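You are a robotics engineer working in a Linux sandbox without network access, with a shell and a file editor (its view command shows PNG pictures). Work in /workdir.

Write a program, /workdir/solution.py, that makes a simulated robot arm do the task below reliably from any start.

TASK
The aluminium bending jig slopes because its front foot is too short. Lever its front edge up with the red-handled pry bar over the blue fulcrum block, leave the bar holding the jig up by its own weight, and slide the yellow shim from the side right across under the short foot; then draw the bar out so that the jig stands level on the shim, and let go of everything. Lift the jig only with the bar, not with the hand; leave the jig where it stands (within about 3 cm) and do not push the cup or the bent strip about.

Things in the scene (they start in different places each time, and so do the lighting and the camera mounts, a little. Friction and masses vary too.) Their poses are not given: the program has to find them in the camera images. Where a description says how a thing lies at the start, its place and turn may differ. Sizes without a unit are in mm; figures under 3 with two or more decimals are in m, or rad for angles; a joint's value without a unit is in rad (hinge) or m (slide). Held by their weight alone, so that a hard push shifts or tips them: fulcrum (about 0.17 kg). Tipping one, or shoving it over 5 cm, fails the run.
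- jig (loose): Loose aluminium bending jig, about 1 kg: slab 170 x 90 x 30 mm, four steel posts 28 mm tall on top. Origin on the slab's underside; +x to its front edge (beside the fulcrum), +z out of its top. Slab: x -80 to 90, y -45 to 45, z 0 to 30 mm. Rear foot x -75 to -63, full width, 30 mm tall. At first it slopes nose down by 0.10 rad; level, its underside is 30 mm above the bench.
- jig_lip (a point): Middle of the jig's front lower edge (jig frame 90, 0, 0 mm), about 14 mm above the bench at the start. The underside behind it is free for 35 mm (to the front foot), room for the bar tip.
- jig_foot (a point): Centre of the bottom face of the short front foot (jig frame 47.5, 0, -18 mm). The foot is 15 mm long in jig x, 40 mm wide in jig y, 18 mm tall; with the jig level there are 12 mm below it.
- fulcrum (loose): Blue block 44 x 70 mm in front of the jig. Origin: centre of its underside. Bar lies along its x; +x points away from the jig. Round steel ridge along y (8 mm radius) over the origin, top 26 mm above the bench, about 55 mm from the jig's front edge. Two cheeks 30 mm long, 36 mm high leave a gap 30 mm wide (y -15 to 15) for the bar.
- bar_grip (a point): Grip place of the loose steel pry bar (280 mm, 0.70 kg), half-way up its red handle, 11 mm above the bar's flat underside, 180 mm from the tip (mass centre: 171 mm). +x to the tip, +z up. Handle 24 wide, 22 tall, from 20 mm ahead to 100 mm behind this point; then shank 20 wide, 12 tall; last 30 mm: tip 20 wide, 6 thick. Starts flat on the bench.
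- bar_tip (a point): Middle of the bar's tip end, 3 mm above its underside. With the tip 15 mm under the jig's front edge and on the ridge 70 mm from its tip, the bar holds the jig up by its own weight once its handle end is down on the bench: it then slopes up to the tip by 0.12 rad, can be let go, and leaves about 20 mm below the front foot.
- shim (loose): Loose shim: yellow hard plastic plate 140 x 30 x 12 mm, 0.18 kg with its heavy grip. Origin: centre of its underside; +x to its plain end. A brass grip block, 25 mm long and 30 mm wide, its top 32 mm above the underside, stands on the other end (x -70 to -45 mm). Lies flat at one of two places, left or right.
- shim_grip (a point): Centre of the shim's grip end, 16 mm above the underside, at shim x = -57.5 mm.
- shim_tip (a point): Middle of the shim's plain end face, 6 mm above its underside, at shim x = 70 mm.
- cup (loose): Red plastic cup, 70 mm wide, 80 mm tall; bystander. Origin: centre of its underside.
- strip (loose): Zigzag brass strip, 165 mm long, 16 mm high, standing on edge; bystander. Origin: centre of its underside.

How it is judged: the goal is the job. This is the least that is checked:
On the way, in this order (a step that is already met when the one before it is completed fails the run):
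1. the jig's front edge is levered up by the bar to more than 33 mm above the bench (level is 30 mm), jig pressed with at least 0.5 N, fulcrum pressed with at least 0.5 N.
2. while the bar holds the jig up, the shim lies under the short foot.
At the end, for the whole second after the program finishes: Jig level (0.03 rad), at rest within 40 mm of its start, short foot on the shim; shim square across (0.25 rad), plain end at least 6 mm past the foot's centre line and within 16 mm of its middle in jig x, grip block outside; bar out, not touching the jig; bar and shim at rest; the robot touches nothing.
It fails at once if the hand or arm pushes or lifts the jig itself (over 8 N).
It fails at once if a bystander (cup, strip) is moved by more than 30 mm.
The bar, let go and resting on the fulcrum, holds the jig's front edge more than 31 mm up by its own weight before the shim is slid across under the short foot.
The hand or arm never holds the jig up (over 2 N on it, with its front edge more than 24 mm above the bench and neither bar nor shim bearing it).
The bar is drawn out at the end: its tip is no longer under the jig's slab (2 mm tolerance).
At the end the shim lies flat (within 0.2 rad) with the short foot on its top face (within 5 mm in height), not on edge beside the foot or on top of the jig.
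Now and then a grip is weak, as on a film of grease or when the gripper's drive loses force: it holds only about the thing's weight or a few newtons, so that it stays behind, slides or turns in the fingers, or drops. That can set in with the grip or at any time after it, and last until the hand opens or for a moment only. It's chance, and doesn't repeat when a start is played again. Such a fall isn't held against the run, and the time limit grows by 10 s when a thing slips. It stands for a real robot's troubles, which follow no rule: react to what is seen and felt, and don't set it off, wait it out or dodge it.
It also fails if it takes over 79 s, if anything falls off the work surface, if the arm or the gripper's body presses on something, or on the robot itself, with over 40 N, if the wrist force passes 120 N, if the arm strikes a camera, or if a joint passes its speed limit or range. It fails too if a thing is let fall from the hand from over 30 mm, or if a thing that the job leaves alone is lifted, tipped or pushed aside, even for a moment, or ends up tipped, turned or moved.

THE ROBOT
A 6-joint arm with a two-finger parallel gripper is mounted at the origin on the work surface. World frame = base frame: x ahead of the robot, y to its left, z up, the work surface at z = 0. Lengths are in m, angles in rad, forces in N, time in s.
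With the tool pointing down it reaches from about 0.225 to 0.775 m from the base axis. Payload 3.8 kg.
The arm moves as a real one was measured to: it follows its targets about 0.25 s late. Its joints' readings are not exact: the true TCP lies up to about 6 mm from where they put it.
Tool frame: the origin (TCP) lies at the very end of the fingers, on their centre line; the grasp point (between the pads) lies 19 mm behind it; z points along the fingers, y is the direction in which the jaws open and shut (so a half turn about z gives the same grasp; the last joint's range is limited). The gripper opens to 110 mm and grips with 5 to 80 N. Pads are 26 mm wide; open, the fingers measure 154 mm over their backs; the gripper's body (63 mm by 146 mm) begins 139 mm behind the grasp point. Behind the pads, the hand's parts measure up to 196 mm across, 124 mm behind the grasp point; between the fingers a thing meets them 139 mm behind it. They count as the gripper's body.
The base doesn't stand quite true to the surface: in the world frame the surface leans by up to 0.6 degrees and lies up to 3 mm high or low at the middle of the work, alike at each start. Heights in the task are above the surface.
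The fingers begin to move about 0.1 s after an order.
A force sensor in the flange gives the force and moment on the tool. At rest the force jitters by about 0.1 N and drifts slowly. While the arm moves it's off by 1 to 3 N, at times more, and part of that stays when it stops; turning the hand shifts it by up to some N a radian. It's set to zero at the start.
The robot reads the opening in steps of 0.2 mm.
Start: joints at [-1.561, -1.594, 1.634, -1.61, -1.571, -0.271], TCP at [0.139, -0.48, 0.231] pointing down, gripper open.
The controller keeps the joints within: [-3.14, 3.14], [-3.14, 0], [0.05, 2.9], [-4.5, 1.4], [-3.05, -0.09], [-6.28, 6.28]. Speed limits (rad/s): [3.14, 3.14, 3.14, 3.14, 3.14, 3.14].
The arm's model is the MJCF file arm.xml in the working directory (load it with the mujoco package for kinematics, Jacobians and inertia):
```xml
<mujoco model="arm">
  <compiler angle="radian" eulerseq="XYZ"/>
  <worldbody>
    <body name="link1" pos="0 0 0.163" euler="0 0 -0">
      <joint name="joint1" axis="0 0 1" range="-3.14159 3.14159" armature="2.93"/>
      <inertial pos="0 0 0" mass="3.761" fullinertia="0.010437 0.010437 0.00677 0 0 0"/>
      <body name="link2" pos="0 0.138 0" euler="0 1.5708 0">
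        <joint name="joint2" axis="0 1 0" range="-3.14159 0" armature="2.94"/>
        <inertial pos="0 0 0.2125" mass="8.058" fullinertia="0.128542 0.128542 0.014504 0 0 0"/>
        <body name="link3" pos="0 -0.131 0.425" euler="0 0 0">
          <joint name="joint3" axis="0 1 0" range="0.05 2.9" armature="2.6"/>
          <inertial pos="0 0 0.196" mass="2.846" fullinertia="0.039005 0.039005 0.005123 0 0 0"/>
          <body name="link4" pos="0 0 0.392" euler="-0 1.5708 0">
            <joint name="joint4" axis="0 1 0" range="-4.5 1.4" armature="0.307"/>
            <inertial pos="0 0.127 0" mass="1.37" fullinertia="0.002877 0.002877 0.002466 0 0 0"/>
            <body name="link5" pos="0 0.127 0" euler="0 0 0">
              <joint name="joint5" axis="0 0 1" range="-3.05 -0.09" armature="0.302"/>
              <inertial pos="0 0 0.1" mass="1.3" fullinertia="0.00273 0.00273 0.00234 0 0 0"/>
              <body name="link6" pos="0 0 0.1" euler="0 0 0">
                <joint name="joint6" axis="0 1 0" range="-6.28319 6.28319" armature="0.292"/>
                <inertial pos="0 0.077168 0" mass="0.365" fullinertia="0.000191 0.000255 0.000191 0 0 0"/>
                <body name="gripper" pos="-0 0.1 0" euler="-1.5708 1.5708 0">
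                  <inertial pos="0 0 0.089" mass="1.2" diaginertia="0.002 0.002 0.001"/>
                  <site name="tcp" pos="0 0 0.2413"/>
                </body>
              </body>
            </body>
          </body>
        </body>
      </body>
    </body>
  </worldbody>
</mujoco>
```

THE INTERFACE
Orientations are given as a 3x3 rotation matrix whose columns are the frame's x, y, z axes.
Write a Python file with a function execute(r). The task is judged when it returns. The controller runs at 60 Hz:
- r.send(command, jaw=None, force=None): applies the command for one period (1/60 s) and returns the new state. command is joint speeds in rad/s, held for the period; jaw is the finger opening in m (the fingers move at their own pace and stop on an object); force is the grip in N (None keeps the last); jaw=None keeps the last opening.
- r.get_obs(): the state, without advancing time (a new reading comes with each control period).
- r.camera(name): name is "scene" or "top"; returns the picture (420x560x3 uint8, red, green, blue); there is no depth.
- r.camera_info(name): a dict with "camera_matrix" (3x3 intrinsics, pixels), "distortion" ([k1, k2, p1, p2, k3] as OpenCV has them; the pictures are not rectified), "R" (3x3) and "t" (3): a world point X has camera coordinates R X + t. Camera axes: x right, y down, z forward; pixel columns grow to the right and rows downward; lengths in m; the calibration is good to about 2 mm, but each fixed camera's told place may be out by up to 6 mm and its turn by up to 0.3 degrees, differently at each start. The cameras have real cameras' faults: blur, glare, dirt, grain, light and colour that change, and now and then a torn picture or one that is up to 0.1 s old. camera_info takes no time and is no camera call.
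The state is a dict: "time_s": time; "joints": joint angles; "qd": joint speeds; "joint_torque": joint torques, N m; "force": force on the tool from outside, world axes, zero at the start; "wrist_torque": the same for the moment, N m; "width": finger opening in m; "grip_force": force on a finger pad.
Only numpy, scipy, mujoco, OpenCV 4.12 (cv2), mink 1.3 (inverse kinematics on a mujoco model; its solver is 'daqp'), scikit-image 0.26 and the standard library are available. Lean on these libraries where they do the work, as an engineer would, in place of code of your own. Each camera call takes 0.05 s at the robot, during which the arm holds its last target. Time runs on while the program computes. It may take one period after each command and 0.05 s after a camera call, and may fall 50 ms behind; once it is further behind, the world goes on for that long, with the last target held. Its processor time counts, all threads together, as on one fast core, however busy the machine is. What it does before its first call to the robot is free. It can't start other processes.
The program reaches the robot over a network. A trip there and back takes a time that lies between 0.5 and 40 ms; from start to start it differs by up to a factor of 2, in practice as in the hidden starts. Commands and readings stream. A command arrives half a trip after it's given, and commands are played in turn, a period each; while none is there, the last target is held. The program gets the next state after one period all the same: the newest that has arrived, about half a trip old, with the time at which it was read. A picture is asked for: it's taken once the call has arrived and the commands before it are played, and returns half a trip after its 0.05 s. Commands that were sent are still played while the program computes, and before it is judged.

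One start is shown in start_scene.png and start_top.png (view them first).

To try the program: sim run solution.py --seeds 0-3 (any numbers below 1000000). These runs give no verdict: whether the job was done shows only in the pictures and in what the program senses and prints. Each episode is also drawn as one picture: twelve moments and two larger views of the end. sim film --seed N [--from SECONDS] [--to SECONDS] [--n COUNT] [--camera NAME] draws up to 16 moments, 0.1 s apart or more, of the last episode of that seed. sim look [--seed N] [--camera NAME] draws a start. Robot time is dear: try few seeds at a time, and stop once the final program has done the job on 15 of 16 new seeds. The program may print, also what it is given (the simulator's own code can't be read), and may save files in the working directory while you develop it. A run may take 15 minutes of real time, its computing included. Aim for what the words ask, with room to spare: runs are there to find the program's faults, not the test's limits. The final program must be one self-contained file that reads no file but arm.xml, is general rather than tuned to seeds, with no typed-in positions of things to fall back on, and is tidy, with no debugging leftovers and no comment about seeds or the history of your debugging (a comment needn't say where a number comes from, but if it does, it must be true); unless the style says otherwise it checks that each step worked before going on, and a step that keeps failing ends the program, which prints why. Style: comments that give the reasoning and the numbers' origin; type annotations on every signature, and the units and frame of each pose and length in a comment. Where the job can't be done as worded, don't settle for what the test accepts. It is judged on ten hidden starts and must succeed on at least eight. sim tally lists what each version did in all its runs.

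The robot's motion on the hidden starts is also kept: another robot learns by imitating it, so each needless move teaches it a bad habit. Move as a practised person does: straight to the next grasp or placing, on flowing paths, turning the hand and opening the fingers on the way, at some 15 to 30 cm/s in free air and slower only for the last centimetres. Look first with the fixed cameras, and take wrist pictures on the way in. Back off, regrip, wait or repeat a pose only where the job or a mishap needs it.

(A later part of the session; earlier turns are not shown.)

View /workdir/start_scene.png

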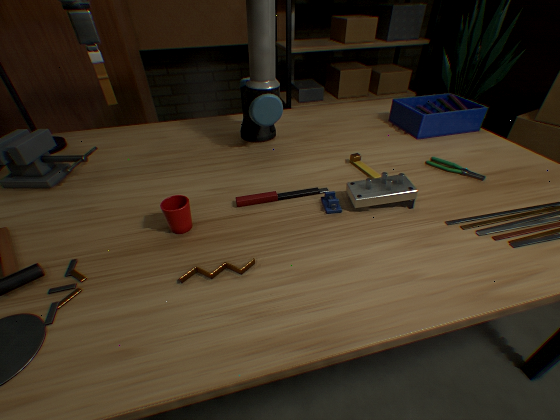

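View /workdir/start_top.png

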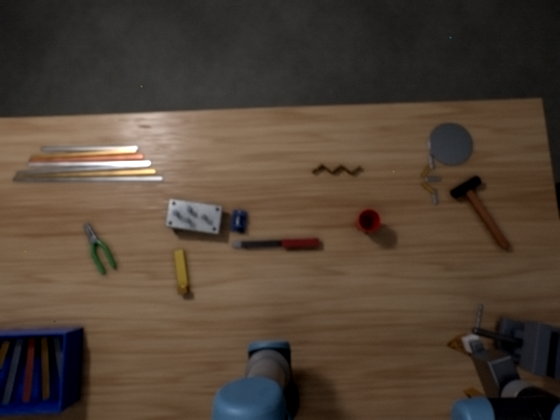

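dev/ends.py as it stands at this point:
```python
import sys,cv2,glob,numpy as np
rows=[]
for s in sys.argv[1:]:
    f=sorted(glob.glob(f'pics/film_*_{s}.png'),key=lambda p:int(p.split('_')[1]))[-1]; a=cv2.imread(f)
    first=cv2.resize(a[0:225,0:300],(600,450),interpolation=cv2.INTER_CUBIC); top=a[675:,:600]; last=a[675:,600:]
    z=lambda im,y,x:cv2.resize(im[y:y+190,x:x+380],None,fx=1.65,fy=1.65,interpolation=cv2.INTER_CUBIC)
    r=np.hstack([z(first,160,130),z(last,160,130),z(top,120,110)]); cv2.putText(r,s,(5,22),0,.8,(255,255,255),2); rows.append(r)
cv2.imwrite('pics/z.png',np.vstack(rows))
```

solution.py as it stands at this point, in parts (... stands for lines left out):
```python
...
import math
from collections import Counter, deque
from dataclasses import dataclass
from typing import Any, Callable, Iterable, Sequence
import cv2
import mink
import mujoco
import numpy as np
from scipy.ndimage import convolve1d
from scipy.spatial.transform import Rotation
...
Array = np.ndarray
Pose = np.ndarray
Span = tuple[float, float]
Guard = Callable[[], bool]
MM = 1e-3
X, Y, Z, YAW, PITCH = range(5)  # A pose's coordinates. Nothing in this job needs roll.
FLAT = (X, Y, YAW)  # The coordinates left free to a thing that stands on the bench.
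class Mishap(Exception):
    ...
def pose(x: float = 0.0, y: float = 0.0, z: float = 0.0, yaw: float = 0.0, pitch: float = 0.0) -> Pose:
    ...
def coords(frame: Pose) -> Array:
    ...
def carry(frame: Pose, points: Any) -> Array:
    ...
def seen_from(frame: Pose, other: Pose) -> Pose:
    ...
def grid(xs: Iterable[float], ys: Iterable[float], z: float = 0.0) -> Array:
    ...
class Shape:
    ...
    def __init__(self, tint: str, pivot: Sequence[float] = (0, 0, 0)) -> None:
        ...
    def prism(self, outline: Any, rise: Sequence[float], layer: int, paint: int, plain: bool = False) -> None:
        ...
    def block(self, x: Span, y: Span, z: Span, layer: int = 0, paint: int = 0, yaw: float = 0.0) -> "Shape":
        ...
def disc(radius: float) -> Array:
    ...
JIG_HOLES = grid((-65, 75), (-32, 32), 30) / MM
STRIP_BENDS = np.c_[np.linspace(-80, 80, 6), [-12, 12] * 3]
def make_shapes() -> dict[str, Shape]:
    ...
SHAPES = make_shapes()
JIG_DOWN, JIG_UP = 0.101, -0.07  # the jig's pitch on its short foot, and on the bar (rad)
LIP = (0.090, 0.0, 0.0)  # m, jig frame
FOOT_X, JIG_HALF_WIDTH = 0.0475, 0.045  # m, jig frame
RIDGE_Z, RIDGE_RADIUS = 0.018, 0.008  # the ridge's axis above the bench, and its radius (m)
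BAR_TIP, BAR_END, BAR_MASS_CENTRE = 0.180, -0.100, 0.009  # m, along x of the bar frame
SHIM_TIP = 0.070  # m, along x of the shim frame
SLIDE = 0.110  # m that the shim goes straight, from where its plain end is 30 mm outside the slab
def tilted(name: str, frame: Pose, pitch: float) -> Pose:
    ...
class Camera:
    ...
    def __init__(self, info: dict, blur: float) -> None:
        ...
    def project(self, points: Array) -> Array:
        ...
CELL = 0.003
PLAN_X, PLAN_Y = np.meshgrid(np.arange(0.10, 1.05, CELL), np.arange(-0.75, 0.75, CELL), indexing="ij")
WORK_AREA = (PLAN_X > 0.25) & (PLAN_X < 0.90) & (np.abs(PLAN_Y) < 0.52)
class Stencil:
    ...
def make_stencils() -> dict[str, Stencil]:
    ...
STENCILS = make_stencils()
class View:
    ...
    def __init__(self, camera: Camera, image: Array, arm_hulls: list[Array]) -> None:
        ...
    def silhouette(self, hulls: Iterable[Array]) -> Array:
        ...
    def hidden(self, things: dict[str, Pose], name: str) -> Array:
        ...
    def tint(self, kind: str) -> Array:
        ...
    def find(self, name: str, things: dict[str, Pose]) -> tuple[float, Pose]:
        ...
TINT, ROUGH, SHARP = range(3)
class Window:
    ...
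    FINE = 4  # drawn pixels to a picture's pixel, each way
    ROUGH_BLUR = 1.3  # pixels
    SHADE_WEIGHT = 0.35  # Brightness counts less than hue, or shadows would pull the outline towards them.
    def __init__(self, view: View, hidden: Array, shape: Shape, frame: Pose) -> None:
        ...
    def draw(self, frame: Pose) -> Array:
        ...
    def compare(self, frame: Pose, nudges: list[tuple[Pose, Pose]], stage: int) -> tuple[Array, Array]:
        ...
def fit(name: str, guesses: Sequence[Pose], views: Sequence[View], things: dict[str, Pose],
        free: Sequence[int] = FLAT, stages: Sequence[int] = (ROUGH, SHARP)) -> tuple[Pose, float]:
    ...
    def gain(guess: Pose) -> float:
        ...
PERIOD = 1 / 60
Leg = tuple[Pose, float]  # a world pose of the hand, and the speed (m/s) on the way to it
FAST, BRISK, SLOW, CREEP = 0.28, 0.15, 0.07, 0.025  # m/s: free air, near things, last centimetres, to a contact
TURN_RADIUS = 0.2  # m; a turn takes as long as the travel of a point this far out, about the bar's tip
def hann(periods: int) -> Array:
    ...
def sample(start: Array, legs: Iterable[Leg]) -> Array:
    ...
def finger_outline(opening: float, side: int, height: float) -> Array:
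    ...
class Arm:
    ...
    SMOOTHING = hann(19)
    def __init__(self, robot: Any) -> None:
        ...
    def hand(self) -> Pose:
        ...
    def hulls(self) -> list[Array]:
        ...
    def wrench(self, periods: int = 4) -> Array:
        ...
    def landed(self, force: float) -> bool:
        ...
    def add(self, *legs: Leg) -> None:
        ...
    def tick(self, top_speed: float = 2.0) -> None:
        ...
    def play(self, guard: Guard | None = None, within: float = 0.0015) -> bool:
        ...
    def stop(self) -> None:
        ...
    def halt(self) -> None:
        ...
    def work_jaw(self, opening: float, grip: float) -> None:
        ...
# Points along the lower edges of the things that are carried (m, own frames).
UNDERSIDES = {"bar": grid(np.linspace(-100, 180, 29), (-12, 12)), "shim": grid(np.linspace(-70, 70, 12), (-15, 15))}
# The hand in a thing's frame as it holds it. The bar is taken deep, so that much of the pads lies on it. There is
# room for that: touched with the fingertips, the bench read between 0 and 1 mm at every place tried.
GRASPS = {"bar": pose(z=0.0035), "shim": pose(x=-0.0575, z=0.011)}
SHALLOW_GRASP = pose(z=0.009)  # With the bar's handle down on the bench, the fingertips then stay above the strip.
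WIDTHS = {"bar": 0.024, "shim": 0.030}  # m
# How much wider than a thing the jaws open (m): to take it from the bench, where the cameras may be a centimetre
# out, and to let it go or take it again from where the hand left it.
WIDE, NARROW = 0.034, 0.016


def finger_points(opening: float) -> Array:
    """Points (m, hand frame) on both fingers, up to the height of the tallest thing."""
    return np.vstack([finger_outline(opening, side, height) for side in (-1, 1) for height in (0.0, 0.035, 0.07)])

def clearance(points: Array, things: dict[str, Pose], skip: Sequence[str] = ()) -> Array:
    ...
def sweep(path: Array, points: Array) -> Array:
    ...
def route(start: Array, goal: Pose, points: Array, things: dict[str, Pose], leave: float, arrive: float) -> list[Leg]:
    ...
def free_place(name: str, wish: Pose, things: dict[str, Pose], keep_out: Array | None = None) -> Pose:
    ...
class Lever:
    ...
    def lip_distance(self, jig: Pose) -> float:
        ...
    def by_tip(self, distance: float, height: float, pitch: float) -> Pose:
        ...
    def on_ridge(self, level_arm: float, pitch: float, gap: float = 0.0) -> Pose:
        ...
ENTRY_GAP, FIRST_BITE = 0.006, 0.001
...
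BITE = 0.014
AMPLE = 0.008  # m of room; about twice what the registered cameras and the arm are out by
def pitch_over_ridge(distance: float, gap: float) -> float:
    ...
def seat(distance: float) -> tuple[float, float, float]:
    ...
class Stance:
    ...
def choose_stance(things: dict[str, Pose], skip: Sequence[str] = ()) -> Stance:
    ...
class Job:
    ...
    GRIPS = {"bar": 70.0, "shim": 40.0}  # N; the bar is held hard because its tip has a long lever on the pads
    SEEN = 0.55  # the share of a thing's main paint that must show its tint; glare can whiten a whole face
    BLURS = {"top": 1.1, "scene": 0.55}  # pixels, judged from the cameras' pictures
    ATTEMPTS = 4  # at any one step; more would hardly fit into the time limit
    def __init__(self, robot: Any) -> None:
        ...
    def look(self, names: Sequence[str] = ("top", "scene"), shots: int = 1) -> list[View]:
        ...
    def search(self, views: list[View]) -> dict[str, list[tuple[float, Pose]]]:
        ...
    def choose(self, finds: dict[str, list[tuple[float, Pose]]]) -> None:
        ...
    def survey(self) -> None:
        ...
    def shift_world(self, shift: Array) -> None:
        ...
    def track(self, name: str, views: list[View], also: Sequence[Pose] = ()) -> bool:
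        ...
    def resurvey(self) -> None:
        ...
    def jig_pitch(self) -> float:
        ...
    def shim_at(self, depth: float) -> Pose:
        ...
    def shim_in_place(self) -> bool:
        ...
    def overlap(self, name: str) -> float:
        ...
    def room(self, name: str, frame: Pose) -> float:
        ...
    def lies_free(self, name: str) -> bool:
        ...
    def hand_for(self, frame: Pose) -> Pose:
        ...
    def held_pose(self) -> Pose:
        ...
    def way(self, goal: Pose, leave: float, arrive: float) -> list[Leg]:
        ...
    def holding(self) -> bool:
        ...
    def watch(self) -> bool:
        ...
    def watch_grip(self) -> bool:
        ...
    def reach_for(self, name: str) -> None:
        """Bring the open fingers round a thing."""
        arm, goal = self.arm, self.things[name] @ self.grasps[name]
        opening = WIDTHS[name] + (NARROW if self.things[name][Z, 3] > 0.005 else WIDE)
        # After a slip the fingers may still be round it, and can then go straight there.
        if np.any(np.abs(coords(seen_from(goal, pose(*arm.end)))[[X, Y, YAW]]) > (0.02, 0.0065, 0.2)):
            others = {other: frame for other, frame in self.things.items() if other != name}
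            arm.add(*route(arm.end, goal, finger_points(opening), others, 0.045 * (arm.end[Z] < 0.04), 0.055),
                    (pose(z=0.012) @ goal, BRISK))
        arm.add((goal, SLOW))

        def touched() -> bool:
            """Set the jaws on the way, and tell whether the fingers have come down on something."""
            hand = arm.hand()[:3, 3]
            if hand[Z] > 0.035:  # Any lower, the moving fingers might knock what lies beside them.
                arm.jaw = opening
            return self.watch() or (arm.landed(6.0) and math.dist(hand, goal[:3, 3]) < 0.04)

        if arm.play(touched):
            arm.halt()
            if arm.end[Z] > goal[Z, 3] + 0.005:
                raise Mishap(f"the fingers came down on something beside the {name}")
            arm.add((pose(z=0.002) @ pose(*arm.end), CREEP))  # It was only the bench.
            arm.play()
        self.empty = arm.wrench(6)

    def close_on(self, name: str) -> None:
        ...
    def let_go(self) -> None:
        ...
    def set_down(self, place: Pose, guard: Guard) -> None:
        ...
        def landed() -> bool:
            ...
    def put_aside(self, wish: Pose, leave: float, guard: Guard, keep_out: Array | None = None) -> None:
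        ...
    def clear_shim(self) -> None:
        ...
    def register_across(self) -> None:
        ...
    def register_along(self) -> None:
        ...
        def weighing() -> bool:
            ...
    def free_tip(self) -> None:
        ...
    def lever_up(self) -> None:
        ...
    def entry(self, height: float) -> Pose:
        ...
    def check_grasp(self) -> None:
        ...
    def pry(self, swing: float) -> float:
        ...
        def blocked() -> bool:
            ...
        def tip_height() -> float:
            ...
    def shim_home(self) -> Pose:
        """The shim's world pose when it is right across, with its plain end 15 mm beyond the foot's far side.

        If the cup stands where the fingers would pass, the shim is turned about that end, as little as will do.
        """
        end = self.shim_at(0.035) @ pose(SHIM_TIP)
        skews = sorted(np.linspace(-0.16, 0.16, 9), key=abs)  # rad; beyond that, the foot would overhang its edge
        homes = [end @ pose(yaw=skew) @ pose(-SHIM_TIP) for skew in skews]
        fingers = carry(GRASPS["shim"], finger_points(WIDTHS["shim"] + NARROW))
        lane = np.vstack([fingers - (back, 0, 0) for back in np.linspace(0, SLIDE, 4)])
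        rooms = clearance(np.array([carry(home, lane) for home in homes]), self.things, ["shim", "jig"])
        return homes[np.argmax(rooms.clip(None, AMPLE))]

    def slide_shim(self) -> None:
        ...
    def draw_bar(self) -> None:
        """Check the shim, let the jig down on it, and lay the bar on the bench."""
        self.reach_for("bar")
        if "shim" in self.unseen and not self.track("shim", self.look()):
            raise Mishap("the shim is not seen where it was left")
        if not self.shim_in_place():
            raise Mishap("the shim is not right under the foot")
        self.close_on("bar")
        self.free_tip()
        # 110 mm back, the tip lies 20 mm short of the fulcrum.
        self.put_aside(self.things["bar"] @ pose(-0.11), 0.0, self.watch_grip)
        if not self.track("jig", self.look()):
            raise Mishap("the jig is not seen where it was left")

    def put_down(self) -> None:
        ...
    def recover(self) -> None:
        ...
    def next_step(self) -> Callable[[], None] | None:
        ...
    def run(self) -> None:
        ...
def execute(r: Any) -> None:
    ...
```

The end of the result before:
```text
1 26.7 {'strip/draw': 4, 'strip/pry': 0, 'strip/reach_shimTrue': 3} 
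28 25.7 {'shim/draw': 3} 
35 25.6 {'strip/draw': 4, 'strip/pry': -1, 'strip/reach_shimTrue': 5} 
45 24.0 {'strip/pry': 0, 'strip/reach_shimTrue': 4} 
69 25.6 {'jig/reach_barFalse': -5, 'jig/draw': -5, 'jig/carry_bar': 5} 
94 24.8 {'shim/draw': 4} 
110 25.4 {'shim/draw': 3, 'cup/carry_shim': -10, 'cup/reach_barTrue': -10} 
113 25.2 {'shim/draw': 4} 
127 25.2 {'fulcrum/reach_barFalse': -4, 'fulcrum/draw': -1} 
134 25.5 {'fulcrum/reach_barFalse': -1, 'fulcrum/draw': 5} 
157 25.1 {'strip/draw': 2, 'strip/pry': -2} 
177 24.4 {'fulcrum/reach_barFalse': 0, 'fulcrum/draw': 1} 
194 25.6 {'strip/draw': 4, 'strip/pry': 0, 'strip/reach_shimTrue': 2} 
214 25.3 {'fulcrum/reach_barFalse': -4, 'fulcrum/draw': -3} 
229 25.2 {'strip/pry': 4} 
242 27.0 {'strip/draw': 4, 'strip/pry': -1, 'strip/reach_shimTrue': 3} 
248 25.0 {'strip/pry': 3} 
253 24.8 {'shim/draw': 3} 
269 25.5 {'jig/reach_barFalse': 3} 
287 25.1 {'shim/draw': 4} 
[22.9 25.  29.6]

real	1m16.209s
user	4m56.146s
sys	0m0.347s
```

```bash
cd /workdir && python - <<'E'
s=open('solution.py').read()
def rep(a,b,n=1):
    global s
    assert s.count(a)==n,(s.count(a),a)
    s=s.replace(a,b)
rep('''        """Bring the open fingers round a thing."""
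''','''        """Bring the open fingers round a thing; less wide open if a neighbour is close, or if it lies raised."""
''')
rep('''        opening = WIDTHS[name] + (NARROW if self.things[name][Z, 3] > 0.005 else WIDE)
''','''        openings = WIDTHS[name] + np.linspace(NARROW if self.things[name][Z, 3] > 0.005 else WIDE, NARROW, 4)
        rooms = clearance(np.array([carry(goal, finger_points(each)) for each in openings]), self.things, [name])
        opening = float(openings[np.argmax(rooms.clip(None, AMPLE / 2))])
''')
rep('''# How much wider than a thing the jaws open (m): to take it from the bench, where the cameras may be a centimetre
# out, and to let it go or take it again from where the hand left it.
''','''# How much wider than a thing the jaws open (m): to take it from the bench, where the cameras may be a centimetre
# out; and to let it go, or where room is short.
''')
open('solution.py','w').write(s)
E
awk 'length>120{print FILENAME": "FNR": "length}' solution.py
export OMP_NUM_THREADS=1 OPENBLAS_NUM_THREADS=1; python dev/dry.py 300 | grep -v "'strip/pry'\|{'shim/draw': .}"
cat > dev/cup.py <<'E'
import re,pickle,cv2,numpy as np
tag=re.search(r'saved (\w+)',open('/tmp/o.txt').read()).group(1)
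d=pickle.load(open(f'/workdir/data/{tag}.pkl','rb')); R=[]
for n,box in (('scene',np.s_[130:250,300:460]),('top',np.s_[160:280,130:290])):
    P=[p[3] for p in d['pics'] if p[0]==n]; c=lambda im:cv2.resize(im[box],None,fx=3.6,fy=3.6,interpolation=cv2.INTER_CUBIC)
    g=lambda im:(lambda x:(x*140/np.median(x)).clip(0,255).astype(np.uint8))(cv2.cvtColor(c(im),cv2.COLOR_RGB2GRAY).astype(float))
    R.append(np.hstack([c(P[0]),c(P[-1]),np.dstack([g(P[0]),g(P[-1]),g(P[-1])])]))
cv2.imwrite('/workdir/pics/z.png',np.vstack(R)[...,::-1])
E
sim run dev/run.py --seeds 28 | grep -v "printed\|register_along\|check_grasp" | tee /tmp/o.txt; python dev/cup.py
```

View /workdir/pics/z.png

```text
69 25.6 {'jig/reach_barFalse': -3, 'jig/draw': 2, 'jig/carry_bar': 5} 
110 25.4 {'shim/draw': 3, 'cup/carry_shim': -10, 'cup/reach_barTrue': -10} 
127 25.2 {'fulcrum/reach_barFalse': 4} 
134 25.5 {'fulcrum/reach_barFalse': 5} 
177 24.4 {'fulcrum/reach_barFalse': 5} 
214 25.3 {'fulcrum/reach_barFalse': 4} 
[22.9 25.  29.6]
seed 28: ran (29.28 s, 1.3 s of it while the program computed)
  peaks (forces smoothed over 0.04 s; joint_speed as a share of its limit): {'wrist_N': 16.68, 'joint_speed': 0.56}
      3.9-  4.2 close_on (0.02136, '[-0.1  0.   3.8  0.   0.2]')
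        fit bar 2 d [ 0.1  1.8  0.  -0.  -0. ] pitch -0.000 share 0.93 cpu 0.06
        fit bar 1 d [-0.3  0.3  2.7 -0.   8.2] pitch 0.516 share 0.94 cpu 0.14
      6.1- 10.7 pry high -0.129 end [ 616.7   21.1   14.8 1375.6 -117. ] w 0.0214
     10.7- 11.0 let_go [ 616.7   21.1   14.8 1375.6 -117. ]
        fit jig 2 d [ -3.6   0.4   4.8 -11.5 -70.9] pitch -0.071 share 1.00 cpu 0.25
        fit bar 2 d [ 1.5  2.2 -0.2  4.7 -0. ] pitch -0.129 share 0.97 cpu 0.05
     14.6- 14.9 close_on (0.02784, '[-57.5   0.   11.2   0.   -0.1]')
     19.3- 19.7 let_go [618.4 218.3   0.5  12.1  -0.4]
        fit shim 2 d [-5.2 -0.4  0.  -0.  -0. ] pitch -0.000 share 1.00 cpu 0.06
     22.1- 22.5 close_on (0.0216, '[-0.   0.   3.6  0.   0. ]')
     26.5- 26.8 let_go [ 595.6 -104.5   -0.4 1375.6   -0.1]
        fit jig 2 d [ 0.4 -0.2 -0.6  8.2  9.3] pitch 0.009 share 1.00 cpu 0.14
    Done: the jig stands on the shim, pitched by 0.009 rad.
    saved r_6e8305
seed 28 drawn, picture: /workdir/pics/film_104_28.png
1 run
```

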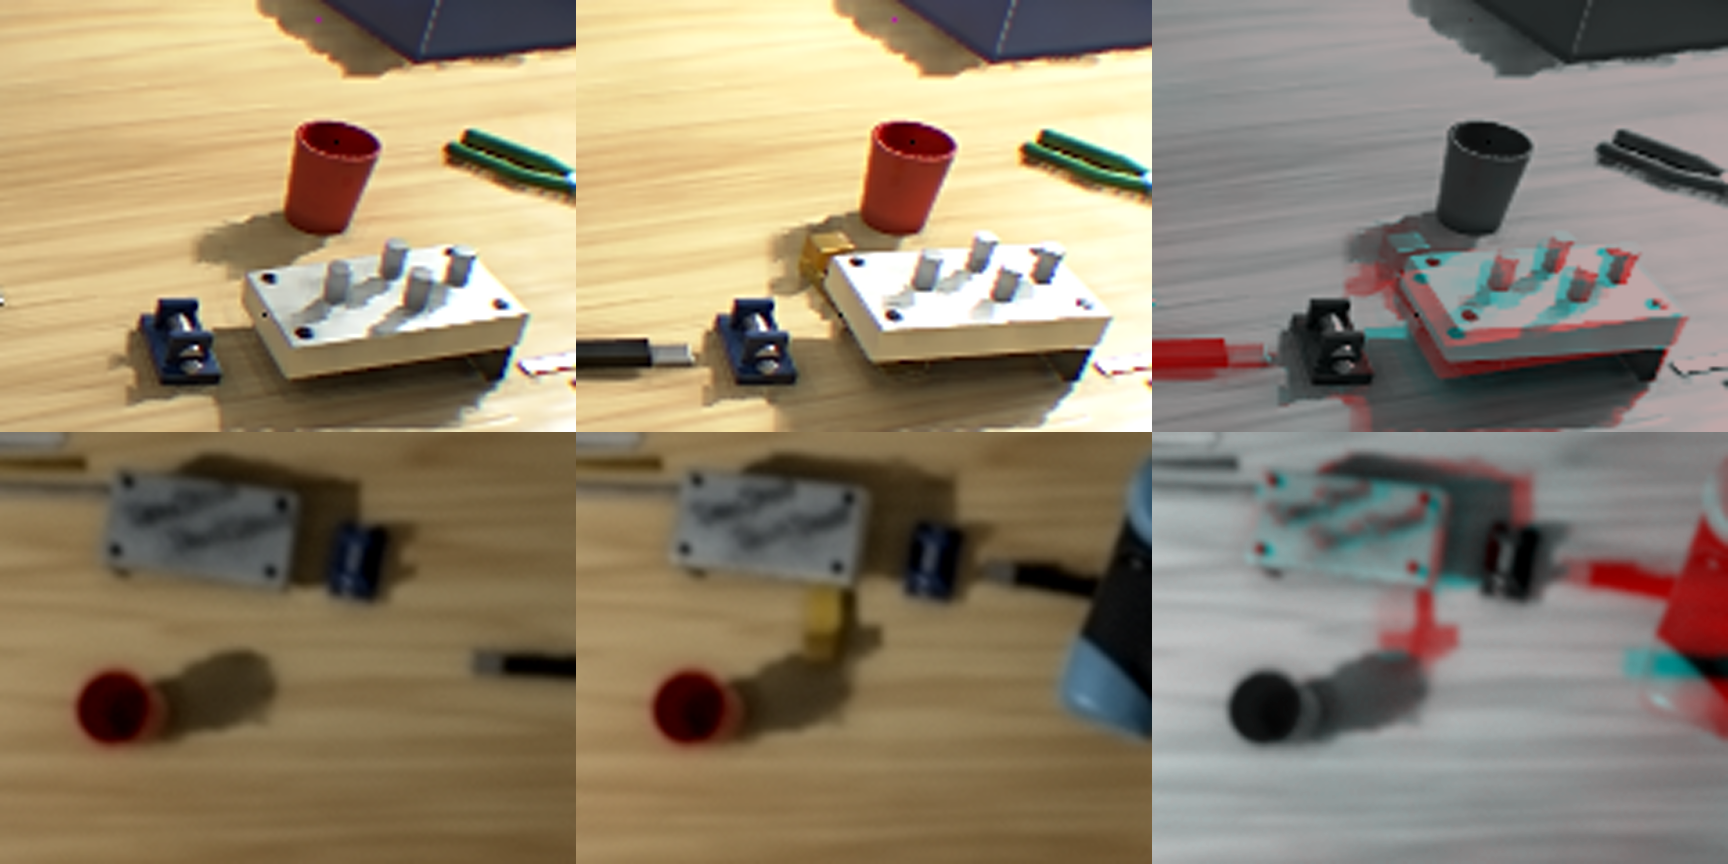

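```bash
cd /workdir && sed -i 's/# rad; beyond that, the foot would overhang its edge/# rad; still square across, which allows 0.25/; s/the tip lies 20 mm short of the fulcrum/the tip lies about 20 mm short of the fulcrum/' solution.py && awk 'length>120{print FILENAME": "FNR": "length}' solution.py; grep -n -i "seed\|debug\|todo" solution.py; md5sum solution.py; sim run solution.py --seeds 130-134 | grep -v "drawn\|printed"; sim tally | tail -1; python dev/ends.py 130 131 132 133 134
```

View /workdir/pics/z.png

```text
7568ec4c50322e6c0e71b32b31976e05  solution.py
seed 130: ran (28.37 s, 0.79 s of it while the program computed)
  peaks (forces smoothed over 0.04 s; joint_speed as a share of its limit): {'wrist_N': 10.17, 'joint_speed': 0.55}
    Done: the jig stands on the shim, pitched by -0.018 rad.
seed 131: ran (27.0 s, 0.82 s of it while the program computed)
  peaks (forces smoothed over 0.04 s; joint_speed as a share of its limit): {'wrist_N': 13.74, 'joint_speed': 0.57}
    Done: the jig stands on the shim, pitched by -0.016 rad.
seed 132: ran (28.11 s, 1.33 s of it while the program computed)
  peaks (forces smoothed over 0.04 s; joint_speed as a share of its limit): {'wrist_N': 14.4, 'joint_speed': 0.54}
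    Done: the jig stands on the shim, pitched by -0.002 rad.
seed 133: ran (29.92 s, 1.08 s of it while the program computed)
  peaks (forces smoothed over 0.04 s; joint_speed as a share of its limit): {'wrist_N': 11.41, 'joint_speed': 0.54}
    At 21.3 s, in draw_bar: the grip on the bar went weak.
    Done: the jig stands on the shim, pitched by -0.039 rad.
seed 134: ran (28.56 s, 1.17 s of it while the program computed)
  peaks (forces smoothed over 0.04 s; joint_speed as a share of its limit): {'wrist_N': 13.47, 'joint_speed': 0.56}
    Done: the jig stands on the shim, pitched by -0.004 rad.
5 run
version 12, solution.py as it stands: 5 runs, on seeds 130-134; peak wrist force 14 N, highest fall 0 mm, largest shift of a thing to be left alone 16 mm
```

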